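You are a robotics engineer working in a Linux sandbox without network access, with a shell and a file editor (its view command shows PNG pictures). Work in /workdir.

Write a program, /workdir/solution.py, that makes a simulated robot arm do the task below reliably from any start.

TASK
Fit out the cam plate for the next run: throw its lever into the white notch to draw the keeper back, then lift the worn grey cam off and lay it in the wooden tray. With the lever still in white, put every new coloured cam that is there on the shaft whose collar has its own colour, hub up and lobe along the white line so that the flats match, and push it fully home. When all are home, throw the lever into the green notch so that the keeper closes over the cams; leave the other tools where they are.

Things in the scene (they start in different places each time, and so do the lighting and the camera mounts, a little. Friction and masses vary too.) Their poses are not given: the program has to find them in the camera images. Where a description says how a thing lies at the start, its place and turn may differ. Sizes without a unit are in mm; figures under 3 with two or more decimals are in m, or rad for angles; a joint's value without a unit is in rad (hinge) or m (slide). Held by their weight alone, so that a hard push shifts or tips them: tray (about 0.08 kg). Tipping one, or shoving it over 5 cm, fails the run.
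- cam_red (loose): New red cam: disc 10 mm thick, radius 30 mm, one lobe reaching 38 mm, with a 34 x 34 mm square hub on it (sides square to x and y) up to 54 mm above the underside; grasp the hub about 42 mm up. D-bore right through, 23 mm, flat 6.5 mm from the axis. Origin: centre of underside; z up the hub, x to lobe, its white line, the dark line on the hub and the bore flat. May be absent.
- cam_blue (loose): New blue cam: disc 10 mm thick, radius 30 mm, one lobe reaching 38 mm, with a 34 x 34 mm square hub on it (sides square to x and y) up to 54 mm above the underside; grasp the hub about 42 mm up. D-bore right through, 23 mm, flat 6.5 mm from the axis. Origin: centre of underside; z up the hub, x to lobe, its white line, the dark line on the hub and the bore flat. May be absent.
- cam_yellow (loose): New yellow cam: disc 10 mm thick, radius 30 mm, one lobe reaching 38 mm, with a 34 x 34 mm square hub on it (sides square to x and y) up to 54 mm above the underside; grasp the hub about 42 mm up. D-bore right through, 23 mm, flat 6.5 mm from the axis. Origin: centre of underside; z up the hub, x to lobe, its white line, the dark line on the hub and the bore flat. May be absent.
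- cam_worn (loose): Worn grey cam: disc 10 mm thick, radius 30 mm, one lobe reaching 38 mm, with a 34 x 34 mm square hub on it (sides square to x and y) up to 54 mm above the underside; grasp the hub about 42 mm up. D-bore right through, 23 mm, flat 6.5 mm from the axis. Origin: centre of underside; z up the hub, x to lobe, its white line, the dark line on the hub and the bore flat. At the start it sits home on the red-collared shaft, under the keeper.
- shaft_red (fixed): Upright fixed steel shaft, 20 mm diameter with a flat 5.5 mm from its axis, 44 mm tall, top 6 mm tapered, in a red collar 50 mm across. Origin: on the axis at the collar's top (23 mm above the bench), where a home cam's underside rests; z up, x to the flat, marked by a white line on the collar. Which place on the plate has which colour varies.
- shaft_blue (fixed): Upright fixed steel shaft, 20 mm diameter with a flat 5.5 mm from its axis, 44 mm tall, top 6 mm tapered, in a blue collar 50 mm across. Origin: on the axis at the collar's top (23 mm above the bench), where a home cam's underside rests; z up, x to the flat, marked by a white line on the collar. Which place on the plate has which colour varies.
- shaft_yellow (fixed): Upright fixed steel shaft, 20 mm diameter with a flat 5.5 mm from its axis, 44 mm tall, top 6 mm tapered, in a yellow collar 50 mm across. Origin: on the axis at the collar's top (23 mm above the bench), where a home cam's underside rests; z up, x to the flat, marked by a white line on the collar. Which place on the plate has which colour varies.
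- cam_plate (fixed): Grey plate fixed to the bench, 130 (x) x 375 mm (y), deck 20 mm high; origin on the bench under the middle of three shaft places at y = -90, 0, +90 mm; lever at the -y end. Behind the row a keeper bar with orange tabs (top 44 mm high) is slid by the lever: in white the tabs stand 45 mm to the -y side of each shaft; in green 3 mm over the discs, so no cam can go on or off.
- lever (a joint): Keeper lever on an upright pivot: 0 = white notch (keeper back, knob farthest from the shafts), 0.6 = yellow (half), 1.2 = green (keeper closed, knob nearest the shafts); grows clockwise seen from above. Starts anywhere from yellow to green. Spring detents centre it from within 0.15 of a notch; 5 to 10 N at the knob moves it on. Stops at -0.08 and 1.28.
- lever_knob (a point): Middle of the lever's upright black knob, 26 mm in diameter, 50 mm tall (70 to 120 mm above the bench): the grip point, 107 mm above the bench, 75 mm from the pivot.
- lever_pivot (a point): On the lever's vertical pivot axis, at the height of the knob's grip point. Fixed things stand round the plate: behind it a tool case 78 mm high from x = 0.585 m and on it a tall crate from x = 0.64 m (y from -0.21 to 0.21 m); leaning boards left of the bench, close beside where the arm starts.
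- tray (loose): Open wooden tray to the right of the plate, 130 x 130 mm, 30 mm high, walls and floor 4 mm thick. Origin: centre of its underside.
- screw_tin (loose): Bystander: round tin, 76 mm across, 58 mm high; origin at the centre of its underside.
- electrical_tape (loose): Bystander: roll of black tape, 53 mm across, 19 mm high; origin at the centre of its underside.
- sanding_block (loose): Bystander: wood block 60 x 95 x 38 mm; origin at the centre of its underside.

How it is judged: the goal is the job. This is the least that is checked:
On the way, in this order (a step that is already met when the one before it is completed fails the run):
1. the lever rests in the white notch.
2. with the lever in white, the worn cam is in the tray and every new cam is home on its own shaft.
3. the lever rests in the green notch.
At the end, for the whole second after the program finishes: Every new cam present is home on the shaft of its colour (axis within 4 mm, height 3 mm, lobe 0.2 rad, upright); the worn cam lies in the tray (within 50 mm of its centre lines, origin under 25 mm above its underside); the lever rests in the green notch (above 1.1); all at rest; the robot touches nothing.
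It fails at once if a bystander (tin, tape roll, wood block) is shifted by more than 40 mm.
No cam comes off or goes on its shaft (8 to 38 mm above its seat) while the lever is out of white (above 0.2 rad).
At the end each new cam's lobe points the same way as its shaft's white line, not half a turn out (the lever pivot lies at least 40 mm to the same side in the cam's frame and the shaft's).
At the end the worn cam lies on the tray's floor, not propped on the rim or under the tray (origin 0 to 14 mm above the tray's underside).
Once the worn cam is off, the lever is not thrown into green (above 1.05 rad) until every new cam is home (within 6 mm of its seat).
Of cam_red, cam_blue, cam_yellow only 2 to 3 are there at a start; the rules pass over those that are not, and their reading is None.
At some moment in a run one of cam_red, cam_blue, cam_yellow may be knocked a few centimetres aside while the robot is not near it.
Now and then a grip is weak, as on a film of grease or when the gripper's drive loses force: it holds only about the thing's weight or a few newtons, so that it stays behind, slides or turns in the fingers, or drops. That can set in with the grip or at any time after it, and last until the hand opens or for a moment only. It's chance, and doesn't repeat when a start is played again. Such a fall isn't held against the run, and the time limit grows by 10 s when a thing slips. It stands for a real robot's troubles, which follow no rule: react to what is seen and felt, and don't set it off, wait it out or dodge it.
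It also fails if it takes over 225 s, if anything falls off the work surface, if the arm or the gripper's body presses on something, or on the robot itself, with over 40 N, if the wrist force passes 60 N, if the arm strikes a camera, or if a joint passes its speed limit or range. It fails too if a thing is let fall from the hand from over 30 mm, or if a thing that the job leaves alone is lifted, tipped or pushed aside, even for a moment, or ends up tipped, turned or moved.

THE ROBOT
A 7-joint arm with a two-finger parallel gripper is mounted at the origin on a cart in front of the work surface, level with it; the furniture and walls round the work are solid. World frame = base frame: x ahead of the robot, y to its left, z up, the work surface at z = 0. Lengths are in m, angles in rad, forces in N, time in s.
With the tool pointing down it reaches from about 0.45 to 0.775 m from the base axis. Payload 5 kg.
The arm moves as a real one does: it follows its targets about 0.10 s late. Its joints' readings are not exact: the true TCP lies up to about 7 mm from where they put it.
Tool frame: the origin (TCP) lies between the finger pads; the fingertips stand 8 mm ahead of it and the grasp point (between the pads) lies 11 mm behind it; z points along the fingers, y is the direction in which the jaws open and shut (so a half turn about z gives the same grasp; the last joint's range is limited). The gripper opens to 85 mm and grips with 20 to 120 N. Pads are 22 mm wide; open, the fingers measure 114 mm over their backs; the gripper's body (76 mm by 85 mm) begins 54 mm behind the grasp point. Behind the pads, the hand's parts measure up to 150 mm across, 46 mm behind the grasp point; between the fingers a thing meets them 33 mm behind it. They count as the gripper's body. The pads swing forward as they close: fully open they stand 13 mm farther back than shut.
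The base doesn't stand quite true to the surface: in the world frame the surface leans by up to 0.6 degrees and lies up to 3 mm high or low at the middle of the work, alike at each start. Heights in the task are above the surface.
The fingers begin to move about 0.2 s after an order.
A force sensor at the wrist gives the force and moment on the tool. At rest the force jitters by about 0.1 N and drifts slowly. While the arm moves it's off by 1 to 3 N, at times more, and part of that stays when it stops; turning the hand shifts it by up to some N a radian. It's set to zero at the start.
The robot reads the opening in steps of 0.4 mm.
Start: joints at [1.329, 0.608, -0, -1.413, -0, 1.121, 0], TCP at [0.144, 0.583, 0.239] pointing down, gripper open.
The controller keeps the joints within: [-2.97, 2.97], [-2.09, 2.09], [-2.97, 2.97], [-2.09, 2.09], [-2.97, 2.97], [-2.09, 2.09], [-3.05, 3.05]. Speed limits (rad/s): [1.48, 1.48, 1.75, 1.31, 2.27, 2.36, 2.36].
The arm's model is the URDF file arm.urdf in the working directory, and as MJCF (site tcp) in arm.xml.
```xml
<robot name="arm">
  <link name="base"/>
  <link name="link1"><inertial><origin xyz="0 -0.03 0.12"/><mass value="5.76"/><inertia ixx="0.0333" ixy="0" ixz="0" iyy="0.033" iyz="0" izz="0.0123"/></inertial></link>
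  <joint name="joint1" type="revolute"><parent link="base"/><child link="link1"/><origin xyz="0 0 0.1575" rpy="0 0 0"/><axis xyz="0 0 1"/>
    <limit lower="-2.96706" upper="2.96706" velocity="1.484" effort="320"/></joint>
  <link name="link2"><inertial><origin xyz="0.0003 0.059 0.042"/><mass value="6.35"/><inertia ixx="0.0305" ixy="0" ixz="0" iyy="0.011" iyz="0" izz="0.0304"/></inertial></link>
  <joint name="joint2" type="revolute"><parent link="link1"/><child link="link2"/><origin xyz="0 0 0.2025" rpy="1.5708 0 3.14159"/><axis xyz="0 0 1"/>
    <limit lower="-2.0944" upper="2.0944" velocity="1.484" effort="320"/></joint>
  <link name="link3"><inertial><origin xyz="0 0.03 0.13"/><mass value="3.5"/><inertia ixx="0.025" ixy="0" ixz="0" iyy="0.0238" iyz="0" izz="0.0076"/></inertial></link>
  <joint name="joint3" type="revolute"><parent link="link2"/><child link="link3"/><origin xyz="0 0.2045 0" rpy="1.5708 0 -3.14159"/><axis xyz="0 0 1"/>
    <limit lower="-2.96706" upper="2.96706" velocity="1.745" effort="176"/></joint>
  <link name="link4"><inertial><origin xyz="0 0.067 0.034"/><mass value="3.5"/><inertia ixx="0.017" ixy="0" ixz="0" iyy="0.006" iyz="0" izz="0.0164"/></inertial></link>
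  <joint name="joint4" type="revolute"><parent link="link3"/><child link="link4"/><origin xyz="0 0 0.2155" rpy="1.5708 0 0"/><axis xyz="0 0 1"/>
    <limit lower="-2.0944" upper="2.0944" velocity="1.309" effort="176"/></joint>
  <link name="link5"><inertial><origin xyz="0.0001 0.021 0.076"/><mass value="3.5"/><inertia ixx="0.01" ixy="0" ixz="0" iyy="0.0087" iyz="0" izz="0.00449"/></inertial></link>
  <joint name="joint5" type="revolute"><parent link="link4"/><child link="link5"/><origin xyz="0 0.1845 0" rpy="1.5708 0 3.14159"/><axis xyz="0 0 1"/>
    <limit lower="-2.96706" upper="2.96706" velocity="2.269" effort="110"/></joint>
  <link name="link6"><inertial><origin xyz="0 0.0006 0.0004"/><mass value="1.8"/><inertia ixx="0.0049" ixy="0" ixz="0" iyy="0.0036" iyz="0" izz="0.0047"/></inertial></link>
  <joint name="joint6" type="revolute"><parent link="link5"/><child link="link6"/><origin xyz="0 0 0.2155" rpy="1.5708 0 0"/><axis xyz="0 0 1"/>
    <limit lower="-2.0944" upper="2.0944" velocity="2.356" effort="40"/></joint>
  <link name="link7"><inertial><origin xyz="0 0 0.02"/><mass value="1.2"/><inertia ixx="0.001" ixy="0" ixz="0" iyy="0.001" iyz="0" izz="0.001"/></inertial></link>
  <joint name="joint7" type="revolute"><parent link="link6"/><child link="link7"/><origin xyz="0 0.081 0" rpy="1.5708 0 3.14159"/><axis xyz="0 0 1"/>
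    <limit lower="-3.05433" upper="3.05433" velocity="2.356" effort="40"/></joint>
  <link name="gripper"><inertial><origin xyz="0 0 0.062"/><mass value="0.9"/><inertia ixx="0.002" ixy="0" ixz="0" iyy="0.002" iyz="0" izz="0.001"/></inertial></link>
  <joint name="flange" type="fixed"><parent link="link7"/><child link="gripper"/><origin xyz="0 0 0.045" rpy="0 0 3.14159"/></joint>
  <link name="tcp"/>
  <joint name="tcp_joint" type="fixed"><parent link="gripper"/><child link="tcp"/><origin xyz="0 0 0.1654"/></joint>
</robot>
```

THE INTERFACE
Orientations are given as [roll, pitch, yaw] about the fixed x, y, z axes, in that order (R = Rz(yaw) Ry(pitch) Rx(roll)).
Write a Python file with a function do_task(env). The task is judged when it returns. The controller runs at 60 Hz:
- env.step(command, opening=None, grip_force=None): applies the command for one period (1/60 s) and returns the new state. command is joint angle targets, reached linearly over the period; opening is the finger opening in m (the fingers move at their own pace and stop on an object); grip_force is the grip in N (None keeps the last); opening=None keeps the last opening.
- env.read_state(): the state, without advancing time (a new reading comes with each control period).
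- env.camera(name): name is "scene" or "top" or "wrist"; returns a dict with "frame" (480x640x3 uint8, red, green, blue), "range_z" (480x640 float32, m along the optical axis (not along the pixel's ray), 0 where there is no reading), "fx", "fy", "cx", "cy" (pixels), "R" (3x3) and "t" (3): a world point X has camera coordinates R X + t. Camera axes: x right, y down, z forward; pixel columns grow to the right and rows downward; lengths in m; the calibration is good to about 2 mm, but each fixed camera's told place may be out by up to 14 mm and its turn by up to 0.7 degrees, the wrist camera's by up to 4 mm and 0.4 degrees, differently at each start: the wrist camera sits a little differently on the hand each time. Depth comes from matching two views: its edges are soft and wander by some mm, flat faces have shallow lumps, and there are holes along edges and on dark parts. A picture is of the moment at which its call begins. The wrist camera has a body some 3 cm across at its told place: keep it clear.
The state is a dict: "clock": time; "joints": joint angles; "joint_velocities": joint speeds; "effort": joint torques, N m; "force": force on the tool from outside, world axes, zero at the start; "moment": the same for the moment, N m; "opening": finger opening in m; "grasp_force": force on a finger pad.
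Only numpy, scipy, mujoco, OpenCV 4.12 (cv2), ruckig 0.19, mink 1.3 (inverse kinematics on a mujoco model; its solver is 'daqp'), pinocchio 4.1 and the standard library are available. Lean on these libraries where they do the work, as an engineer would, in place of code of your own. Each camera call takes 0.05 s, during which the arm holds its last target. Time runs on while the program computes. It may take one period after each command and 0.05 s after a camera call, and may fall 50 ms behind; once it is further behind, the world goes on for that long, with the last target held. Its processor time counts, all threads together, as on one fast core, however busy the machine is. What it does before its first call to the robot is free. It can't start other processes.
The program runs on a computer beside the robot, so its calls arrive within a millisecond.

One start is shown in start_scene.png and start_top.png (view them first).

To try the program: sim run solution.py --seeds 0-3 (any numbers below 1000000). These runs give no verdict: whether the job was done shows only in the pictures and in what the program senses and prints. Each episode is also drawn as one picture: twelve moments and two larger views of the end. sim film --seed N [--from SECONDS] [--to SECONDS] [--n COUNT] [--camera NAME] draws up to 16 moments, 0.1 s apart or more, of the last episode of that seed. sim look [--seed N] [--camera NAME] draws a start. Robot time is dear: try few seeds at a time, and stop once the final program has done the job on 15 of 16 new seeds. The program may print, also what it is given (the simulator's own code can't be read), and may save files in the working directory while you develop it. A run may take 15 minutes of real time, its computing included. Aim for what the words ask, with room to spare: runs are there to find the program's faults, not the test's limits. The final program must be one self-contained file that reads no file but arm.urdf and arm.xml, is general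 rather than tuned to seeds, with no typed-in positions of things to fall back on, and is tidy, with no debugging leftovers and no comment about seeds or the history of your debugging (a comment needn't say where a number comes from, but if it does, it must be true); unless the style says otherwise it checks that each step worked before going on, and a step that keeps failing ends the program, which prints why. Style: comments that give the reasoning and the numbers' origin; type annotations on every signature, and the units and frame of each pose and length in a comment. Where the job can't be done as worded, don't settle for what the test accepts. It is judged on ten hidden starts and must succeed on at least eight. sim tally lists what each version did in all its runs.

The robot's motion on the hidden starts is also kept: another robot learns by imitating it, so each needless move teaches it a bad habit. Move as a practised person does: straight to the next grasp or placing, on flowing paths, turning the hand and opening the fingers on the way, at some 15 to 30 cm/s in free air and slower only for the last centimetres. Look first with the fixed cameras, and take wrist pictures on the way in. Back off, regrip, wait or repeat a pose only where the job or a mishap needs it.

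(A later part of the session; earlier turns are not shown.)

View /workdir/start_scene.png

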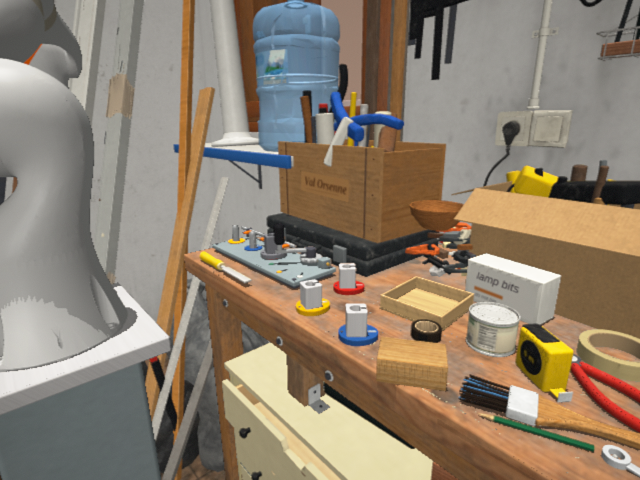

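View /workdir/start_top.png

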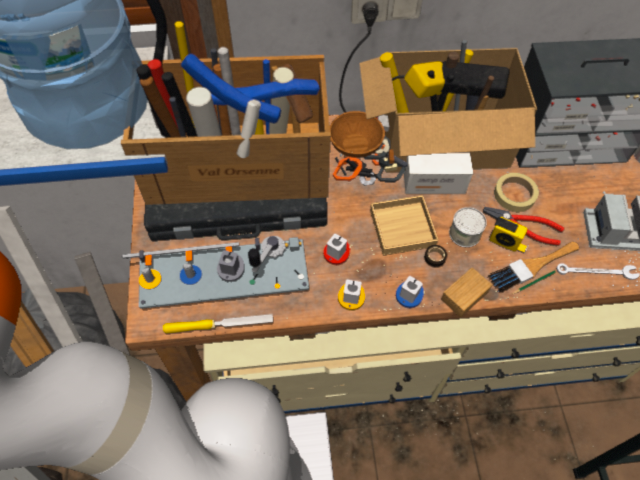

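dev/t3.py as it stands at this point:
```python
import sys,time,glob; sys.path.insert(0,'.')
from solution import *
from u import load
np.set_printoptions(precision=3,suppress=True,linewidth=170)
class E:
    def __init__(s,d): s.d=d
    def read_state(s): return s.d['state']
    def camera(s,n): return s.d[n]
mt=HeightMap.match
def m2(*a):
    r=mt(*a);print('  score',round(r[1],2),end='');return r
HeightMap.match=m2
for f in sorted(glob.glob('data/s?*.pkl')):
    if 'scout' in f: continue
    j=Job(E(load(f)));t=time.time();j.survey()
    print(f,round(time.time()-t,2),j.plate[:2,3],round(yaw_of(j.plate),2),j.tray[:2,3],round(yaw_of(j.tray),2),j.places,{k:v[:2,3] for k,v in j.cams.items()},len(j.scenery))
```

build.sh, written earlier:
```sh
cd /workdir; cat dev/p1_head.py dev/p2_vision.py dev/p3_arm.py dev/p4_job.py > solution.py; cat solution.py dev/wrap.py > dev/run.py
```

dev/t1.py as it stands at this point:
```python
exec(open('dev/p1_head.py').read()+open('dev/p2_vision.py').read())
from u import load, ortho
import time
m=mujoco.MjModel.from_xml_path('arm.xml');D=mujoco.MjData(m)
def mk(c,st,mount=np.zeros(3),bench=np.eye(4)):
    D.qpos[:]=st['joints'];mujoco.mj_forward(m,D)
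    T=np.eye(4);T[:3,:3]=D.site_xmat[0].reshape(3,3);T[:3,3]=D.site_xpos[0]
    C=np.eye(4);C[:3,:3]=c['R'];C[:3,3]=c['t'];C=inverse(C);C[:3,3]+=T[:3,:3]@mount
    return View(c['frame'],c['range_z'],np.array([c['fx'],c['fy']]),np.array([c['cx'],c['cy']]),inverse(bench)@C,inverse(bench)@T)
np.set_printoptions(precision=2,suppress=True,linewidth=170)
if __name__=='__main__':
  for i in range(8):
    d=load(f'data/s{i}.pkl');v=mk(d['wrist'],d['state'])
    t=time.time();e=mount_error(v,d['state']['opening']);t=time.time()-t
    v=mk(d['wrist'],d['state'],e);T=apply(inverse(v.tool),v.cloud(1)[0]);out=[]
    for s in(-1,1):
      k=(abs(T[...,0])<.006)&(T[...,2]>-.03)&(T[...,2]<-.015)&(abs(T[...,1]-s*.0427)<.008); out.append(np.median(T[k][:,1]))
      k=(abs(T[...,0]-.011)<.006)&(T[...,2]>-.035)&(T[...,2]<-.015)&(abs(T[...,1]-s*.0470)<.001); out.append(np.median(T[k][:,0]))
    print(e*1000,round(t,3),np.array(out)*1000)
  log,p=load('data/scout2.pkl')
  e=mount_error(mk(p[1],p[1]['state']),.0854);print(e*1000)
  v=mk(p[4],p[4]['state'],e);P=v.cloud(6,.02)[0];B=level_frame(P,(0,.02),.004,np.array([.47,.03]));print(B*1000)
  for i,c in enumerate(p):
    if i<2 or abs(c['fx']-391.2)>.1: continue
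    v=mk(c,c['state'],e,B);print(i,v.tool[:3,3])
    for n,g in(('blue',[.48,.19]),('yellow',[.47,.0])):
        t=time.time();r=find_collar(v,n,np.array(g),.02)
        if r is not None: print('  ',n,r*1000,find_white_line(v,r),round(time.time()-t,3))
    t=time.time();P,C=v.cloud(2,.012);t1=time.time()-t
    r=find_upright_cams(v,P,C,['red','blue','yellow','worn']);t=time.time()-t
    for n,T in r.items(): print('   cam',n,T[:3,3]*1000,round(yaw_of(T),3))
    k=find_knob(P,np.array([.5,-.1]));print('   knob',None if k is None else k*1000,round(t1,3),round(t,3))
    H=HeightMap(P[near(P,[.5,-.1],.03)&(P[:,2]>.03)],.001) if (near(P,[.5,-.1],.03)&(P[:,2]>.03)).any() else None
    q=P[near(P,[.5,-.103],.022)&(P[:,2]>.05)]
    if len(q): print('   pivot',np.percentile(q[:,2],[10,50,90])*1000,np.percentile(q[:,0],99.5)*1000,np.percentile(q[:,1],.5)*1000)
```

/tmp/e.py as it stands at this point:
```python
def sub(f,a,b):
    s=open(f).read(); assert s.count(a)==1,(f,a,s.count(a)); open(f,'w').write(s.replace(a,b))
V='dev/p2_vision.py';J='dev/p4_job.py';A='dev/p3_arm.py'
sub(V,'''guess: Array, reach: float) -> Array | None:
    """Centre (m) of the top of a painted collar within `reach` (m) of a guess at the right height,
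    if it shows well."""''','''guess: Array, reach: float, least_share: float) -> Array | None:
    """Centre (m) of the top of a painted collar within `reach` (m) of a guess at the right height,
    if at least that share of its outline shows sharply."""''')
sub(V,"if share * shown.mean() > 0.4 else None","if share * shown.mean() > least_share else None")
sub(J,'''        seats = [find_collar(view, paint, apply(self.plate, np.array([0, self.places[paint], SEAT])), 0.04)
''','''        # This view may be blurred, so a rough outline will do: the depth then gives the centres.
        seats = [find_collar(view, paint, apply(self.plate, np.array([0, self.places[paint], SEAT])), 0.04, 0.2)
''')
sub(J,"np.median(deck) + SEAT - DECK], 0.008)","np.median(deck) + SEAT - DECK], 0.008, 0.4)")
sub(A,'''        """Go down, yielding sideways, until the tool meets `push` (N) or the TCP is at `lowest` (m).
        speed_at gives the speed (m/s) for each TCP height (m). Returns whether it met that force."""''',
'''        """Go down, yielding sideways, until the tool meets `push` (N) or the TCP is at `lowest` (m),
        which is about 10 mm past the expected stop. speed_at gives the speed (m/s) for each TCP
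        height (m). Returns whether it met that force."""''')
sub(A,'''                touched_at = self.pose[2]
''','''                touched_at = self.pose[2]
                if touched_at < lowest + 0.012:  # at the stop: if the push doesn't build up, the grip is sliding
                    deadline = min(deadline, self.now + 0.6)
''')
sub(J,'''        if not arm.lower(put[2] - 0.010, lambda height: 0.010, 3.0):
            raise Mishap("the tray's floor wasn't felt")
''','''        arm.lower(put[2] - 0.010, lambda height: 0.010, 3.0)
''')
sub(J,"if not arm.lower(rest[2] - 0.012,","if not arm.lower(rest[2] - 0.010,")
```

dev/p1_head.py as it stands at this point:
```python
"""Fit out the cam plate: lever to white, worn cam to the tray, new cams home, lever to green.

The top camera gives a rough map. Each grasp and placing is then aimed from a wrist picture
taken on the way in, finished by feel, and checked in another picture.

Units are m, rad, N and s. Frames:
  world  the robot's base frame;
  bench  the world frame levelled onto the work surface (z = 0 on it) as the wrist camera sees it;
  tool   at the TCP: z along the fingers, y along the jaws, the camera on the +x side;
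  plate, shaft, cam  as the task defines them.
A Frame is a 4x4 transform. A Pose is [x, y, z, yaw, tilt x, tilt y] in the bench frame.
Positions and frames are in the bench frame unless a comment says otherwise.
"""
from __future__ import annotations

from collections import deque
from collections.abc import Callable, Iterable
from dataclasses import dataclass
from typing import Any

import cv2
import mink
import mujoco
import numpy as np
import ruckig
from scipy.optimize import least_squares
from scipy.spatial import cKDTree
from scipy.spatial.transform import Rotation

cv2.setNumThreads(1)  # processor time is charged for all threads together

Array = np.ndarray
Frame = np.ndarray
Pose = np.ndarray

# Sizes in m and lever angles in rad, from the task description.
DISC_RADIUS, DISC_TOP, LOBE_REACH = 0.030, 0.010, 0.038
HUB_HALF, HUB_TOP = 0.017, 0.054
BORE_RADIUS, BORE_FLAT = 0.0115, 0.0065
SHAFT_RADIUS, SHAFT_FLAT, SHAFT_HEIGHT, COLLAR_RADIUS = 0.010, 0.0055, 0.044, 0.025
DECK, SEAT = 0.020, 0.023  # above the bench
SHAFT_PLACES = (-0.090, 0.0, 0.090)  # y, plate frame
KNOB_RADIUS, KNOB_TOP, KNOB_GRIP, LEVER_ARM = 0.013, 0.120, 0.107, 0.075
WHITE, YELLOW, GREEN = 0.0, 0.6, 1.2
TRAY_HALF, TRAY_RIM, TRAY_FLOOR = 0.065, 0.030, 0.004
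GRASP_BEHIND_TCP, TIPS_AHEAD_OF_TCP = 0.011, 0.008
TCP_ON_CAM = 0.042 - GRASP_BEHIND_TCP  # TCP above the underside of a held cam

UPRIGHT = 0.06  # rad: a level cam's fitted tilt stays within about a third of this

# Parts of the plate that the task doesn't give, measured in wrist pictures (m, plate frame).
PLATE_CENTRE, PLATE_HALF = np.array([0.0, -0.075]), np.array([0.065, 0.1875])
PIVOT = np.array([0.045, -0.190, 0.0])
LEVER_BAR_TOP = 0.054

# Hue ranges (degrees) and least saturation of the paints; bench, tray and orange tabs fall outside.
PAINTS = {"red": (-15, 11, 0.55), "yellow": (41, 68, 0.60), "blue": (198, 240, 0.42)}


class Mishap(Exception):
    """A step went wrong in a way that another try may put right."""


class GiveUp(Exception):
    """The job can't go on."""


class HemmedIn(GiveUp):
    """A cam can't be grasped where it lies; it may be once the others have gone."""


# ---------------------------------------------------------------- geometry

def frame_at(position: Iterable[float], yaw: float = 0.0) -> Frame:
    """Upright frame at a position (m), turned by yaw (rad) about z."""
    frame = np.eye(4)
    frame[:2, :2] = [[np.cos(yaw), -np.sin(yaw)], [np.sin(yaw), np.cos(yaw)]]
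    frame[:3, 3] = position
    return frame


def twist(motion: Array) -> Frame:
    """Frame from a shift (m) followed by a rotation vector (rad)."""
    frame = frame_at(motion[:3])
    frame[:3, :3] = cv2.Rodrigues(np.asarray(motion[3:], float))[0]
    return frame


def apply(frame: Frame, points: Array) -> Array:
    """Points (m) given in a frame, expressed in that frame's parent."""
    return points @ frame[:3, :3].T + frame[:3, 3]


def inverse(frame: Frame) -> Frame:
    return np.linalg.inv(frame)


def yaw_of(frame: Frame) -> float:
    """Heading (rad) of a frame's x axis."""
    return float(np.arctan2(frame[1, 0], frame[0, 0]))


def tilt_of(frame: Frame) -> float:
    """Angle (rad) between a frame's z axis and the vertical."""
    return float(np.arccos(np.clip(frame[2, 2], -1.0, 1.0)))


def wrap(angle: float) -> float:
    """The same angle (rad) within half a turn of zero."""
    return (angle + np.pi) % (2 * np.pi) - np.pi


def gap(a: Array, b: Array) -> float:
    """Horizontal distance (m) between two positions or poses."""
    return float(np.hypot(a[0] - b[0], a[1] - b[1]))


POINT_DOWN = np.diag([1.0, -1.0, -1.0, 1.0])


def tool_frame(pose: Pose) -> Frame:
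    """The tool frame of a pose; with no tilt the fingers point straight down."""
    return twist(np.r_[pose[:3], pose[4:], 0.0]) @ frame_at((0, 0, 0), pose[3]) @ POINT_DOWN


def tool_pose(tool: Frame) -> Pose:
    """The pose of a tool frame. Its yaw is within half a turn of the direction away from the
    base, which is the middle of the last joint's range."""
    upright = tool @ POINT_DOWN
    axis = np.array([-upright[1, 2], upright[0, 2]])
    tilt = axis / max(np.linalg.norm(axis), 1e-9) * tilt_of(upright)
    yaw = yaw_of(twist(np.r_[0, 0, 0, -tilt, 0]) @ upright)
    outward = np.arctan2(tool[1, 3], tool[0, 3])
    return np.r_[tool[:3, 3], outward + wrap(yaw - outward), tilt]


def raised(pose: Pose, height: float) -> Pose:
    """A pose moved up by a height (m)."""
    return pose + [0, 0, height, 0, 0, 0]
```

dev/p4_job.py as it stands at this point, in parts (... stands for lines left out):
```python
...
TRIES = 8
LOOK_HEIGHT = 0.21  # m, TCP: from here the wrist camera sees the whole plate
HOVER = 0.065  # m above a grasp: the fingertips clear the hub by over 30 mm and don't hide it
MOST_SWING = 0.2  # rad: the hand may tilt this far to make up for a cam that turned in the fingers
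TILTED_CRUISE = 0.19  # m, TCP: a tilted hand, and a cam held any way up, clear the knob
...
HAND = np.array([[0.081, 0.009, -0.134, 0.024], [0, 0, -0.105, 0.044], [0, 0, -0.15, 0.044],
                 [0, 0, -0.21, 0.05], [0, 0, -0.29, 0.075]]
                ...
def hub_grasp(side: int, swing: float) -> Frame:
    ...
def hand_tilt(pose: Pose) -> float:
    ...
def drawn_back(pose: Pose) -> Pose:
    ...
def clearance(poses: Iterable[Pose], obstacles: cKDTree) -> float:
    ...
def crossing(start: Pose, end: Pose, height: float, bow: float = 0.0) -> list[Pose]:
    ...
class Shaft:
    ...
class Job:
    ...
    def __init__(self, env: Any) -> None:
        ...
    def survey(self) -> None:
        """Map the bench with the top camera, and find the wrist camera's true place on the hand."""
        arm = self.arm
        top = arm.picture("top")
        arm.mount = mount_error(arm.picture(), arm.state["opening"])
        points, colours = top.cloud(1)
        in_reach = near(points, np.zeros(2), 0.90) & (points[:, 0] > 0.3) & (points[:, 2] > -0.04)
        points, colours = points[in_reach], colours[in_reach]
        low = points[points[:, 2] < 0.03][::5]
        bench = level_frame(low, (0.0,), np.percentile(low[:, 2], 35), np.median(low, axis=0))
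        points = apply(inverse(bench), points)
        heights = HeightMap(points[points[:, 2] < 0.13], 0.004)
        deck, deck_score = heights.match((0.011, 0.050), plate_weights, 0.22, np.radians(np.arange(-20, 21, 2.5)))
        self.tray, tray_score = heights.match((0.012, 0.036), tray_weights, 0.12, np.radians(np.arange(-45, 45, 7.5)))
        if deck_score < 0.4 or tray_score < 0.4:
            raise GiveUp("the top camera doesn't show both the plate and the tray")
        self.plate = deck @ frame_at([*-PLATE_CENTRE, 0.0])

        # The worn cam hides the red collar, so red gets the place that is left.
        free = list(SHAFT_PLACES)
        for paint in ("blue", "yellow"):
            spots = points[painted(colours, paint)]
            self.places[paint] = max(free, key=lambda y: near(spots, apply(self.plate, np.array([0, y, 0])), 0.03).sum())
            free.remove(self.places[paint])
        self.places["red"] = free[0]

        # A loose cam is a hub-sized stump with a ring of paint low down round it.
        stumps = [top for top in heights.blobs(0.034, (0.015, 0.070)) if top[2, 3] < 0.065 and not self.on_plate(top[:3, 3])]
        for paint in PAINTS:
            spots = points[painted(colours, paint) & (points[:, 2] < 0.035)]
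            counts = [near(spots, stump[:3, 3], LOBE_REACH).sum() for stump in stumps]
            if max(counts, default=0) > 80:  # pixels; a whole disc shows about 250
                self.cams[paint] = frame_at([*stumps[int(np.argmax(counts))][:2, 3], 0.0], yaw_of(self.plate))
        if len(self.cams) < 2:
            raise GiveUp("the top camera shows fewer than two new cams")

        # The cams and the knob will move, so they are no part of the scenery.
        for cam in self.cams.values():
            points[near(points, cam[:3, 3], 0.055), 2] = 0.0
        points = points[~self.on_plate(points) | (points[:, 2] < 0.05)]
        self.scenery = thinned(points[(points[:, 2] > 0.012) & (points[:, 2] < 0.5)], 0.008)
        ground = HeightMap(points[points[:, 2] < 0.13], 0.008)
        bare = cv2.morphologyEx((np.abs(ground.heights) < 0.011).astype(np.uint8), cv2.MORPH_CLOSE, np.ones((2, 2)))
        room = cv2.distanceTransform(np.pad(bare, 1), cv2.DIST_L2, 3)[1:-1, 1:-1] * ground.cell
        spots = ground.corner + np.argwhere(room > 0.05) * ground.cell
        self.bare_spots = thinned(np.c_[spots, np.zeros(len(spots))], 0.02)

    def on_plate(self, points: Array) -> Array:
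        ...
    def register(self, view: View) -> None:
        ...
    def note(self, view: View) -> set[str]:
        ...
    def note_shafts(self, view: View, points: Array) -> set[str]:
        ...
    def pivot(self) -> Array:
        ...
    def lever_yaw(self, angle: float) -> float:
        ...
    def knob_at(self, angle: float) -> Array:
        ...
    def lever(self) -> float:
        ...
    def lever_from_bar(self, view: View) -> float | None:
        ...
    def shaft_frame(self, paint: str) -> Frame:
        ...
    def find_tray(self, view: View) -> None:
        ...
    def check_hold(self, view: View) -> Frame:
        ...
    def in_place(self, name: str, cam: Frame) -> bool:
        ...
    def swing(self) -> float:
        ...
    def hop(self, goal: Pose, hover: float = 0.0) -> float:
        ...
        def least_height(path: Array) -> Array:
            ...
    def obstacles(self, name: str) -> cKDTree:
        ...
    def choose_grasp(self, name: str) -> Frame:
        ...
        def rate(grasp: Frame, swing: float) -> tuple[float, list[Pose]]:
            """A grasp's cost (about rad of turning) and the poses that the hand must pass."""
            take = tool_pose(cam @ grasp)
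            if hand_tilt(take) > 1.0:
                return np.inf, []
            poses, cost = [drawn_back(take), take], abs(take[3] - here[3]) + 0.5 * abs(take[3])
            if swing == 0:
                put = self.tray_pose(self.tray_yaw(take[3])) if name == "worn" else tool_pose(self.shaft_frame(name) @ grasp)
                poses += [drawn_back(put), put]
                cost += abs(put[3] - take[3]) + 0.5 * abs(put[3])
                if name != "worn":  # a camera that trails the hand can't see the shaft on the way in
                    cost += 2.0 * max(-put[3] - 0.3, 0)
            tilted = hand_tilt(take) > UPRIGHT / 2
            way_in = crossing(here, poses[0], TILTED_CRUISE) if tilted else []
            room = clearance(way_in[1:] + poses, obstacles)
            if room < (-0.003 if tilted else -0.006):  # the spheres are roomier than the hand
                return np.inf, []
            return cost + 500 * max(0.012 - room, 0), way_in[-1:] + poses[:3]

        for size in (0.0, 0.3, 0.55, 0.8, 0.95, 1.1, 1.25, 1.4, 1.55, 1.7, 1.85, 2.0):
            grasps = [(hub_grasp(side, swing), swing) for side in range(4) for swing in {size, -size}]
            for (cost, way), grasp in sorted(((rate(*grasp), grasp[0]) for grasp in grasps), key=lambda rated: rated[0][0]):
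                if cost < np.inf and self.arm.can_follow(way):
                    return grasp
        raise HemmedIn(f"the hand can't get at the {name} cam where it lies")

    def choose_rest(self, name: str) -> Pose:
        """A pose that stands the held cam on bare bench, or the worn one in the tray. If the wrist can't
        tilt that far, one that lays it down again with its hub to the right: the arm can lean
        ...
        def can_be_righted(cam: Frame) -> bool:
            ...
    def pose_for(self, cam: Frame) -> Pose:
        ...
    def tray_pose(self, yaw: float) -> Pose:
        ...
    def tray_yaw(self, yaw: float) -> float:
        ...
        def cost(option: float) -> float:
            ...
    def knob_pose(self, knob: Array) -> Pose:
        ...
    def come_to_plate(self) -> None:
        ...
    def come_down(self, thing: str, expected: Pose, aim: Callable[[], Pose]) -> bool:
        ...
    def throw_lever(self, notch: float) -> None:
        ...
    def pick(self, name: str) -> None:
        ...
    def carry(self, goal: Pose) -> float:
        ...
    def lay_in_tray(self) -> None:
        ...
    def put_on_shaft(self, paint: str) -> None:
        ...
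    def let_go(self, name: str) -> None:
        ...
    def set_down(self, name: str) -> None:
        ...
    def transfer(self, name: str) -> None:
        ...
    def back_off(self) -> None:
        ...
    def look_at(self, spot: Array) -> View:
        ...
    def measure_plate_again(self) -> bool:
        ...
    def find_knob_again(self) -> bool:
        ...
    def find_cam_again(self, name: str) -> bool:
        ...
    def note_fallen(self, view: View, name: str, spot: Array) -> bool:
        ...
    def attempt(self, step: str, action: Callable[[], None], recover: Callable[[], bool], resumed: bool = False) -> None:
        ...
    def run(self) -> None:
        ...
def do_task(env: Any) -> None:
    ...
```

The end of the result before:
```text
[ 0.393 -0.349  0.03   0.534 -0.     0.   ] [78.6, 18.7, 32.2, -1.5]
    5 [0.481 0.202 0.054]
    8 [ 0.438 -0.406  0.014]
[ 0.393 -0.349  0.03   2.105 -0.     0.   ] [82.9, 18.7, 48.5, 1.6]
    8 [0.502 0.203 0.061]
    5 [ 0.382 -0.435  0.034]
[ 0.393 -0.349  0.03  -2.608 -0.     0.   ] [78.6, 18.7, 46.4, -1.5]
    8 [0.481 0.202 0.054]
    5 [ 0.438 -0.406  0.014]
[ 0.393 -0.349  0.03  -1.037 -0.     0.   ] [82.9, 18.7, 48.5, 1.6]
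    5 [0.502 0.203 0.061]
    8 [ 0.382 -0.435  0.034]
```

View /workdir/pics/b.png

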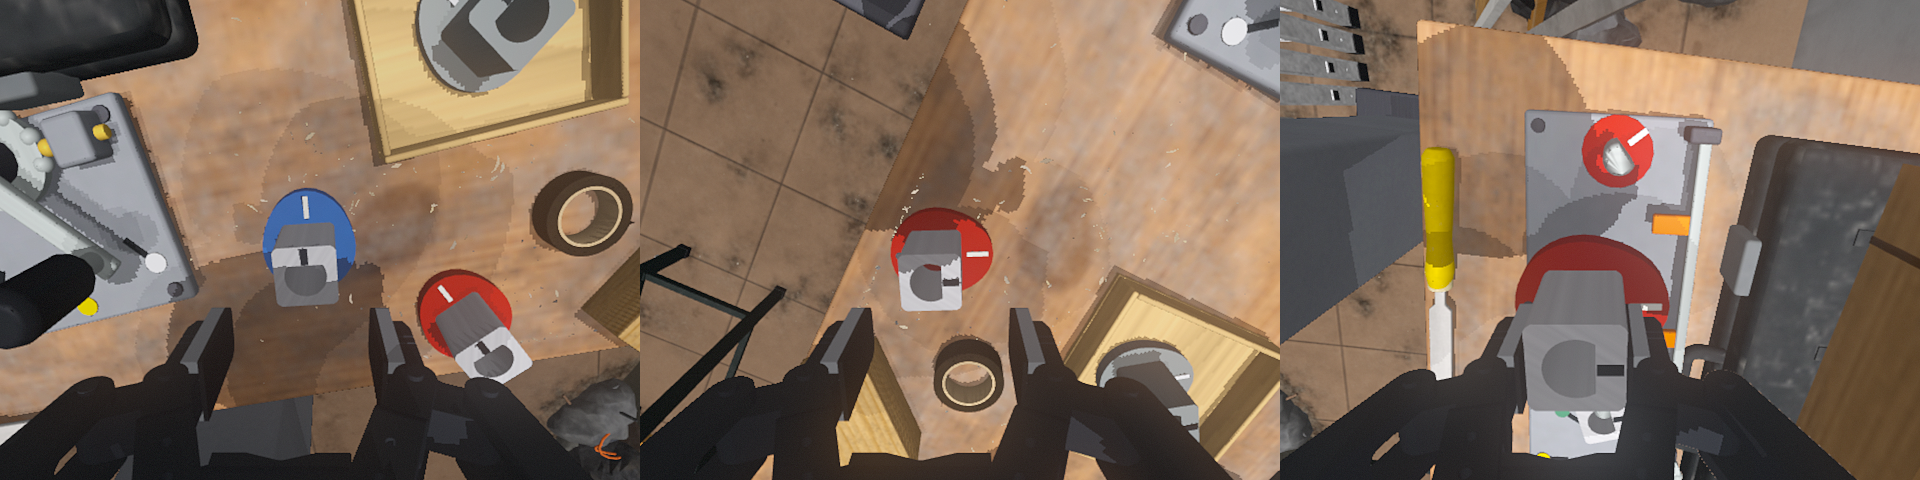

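```bash
cd /workdir && cat > /tmp/e.py <<'E'
def sub(f,a,b):
    s=open(f).read(); assert s.count(a)==1,(f,a,s.count(a)); open(f,'w').write(s.replace(a,b))
H='dev/p1_head.py';V='dev/p2_vision.py';J='dev/p4_job.py';A='dev/p3_arm.py'
sub(H,"TRAY_HALF, TRAY_RIM, TRAY_FLOOR = 0.065, 0.030, 0.004","TRAY_HALF, TRAY_FLOOR = 0.065, 0.004")
sub(H,'''def inverse(frame: Frame) -> Frame:
''','''def inverse(frame: Frame) -> Frame:
    """The parent frame, seen from a frame."""
''')
sub(J,'''        points = points[~self.on_plate(points) | (points[:, 2] < 0.05)]
''','''        by_worn = near(points, apply(self.plate, np.array([0, self.places["red"], 0])), 0.055)
        points = points[~(by_worn & (points[:, 2] > 0.03)) & ~(self.on_plate(points) & (points[:, 2] > 0.05))]
''')
sub(J,'''            poses, cost = [drawn_back(take), take], abs(take[3] - here[3]) + 0.5 * abs(take[3])
            if swing == 0:
                put = self.tray_pose(self.tray_yaw(take[3])) if name == "worn" else tool_pose(self.shaft_frame(name) @ grasp)
                poses += [drawn_back(put), put]
                cost += abs(put[3] - take[3]) + 0.5 * abs(put[3])
                if name != "worn":  # a camera that trails the hand can't see the shaft on the way in
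                    cost += 2.0 * max(-put[3] - 0.3, 0)
            tilted = hand_tilt(take) > UPRIGHT / 2
            way_in = crossing(here, poses[0], TILTED_CRUISE) if tilted else []
            room = clearance(way_in[1:] + poses, obstacles)
            if room < (-0.003 if tilted else -0.006):  # the spheres are roomier than the hand
                return np.inf, []
            return cost + 500 * max(0.012 - room, 0), way_in[-1:] + poses[:3]
''','''            tilted = hand_tilt(take) > UPRIGHT / 2
            way_in = crossing(here, drawn_back(take), TILTED_CRUISE) if tilted else []
            poses, cost = [drawn_back(take), take], abs(take[3] - here[3]) + 0.5 * abs(take[3])
            room = clearance(way_in[1:] + poses, obstacles)
            if swing == 0:
                if name == "worn":
                    put = self.tray_pose(self.tray_yaw(take[3]))
                else:
                    put = tool_pose(self.shaft_frame(name) @ grasp)
                    cost += 2.0 * max(-put[3] - 0.3, 0)  # a camera that trails the hand can't see the shaft coming
                cost += abs(put[3] - take[3]) + 0.5 * abs(put[3])
                room = min(room, clearance([drawn_back(put), put], self.tall_scenery))
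                poses.append(drawn_back(put))
            if room < (-0.003 if tilted else -0.006):  # the spheres are roomier than the hand
                return np.inf, []
            return cost + 500 * max(0.012 - room, 0), way_in[-1:] + poses
''')
E
python3 /tmp/e.py && sh dev/build.sh && awk 'length>120{print FILENAME":"FNR": "$0}' dev/p[1-4]_*.py; python3 dev/t3.py 2>&1 | tail -12
```

```text
dev/p2_vision.py:109:                 found.append(frame_at([*(self.corner + np.array([row, column]) * self.cell), top], -np.radians(degrees)))
dev/p3_arm.py:27:         limits = np.minimum(np.array([speed, *LINEAR_LIMITS]) / max(length, 1e-4), np.array(TURN_LIMITS) / max(turn, 1e-3))
dev/p4_job.py:101:             self.places[paint] = max(free, key=lambda y: near(spots, apply(self.plate, np.array([0, y, 0])), 0.03).sum())
dev/p4_job.py:106:         stumps = [top for top in heights.blobs(0.034, (0.015, 0.070)) if top[2, 3] < 0.065 and not self.on_plate(top[:3, 3])]
dev/p4_job.py:154:         self.tray, self.scenery, self.bare_spots = shift @ self.tray, apply(shift, self.scenery), apply(shift, self.bare_spots)
dev/p4_job.py:285:             if clearance(way[1:-1], self.tall_scenery) > min(0.018, clearance([way[0], way[-1]], self.tall_scenery) - 0.003):
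dev/p4_job.py:328:             for (cost, way), grasp in sorted(((rate(*grasp), grasp[0]) for grasp in grasps), key=lambda rated: rated[0][0]):
dev/p4_job.py:344:         lying = [frame_at((0, 0, 0), heading - np.arctan2(held[1, 2], held[0, 2])) @ held for heading in (-1.85, -1.55, -1.25)]
dev/p4_job.py:425:         if not any(self.come_down("knob", self.knob_pose(self.knob), lambda: self.knob_pose(self.knob)) for _ in range(3)):
dev/p4_job.py:603:             spot = np.array([lost_at[0], np.clip(lost_at[1] + offset, self.tray[1, 3] - 0.1, self.plate[1, 3] + 0.09), 0.0])
dev/p4_job.py:617:         keep = (points[:, 2] > ground) & (points[:, 2] < 0.14) & (np.abs(points[:, :2] - spot[:2]) < [0.15, 0.19]).all(axis=1)
dev/p4_job.py:627:     def attempt(self, step: str, action: Callable[[], None], recover: Callable[[], bool], resumed: bool = False) -> None:
dev/p4_job.py:650:             name = min(waiting, key=lambda n: (put_off.get(n, -1), n != "worn", n == "red", gap(self.cams[n][:3, 3], arm.goal)))
dev/p4_job.py:652:                 self.attempt(f"{name} cam", lambda: self.transfer(name), lambda: self.find_cam_again(name), name in put_off)
  score 0.65  score 0.73data/s0.pkl 0.17 [0.492 0.095] -0.09 [ 0.581 -0.36 ] 0.0 {'blue': -0.09, 'yellow': 0.09, 'red': 0.0} {'red': array([ 0.399, -0.222]), 'yellow': array([ 0.399, -0.332])} 17525
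  score 0.66  score 0.66data/s1.pkl 0.15 [0.483 0.101] -0.09 [ 0.593 -0.382] 0.0 {'blue': 0.09, 'yellow': -0.09, 'red': 0.0} {'red': array([ 0.541, -0.252]), 'yellow': array([ 0.435, -0.38 ])} 17281
  score 0.61  score 0.57data/s2.pkl 0.15 [0.473 0.138] 0.09 [ 0.559 -0.376] -0.13 {'blue': 0.09, 'yellow': 0.0, 'red': -0.09} {'red': array([ 0.515, -0.234]), 'yellow': array([ 0.397, -0.3  ]), 'blue': array([ 0.393, -0.196])} 17209
  score 0.62  score 0.67data/s3.pkl 0.16 [0.486 0.079] 0.04 [ 0.581 -0.4  ] 0.0 {'blue': 0.0, 'yellow': -0.09, 'red': 0.09} {'red': array([ 0.521, -0.262]), 'yellow': array([ 0.428, -0.251]), 'blue': array([ 0.406, -0.347])} 17720
  score 0.6  score 0.54data/s4.pkl 0.15 [0.483 0.116] -0.09 [ 0.568 -0.407] 0.0 {'blue': 0.09, 'yellow': 0.0, 'red': -0.09} {'red': array([ 0.502, -0.233]), 'yellow': array([ 0.379, -0.373]), 'blue': array([ 0.403, -0.196])} 17604
  score 0.69  score 0.69data/s5.pkl 0.15 [0.474 0.111] -0.04 [ 0.575 -0.408] 0.0 {'blue': -0.09, 'yellow': 0.09, 'red': 0.0} {'red': array([ 0.435, -0.34 ]), 'blue': array([ 0.47 , -0.226])} 17382
  score 0.65  score 0.74data/s6.pkl 0.15 [0.468 0.114] -0.04 [ 0.573 -0.381] 0.0 {'blue': 0.09, 'yellow': -0.09, 'red': 0.0} {'red': array([ 0.387, -0.291]), 'yellow': array([ 0.435, -0.205]), 'blue': array([ 0.521, -0.237])} 17770
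  score 0.62  score 0.65data/s7.pkl 0.15 [0.488 0.124] -0.04 [ 0.604 -0.311] 0.0 {'blue': 0.0, 'yellow': -0.09, 'red': 0.09} {'red': array([ 0.464, -0.293]), 'blue': array([ 0.442, -0.193])} 16801
```

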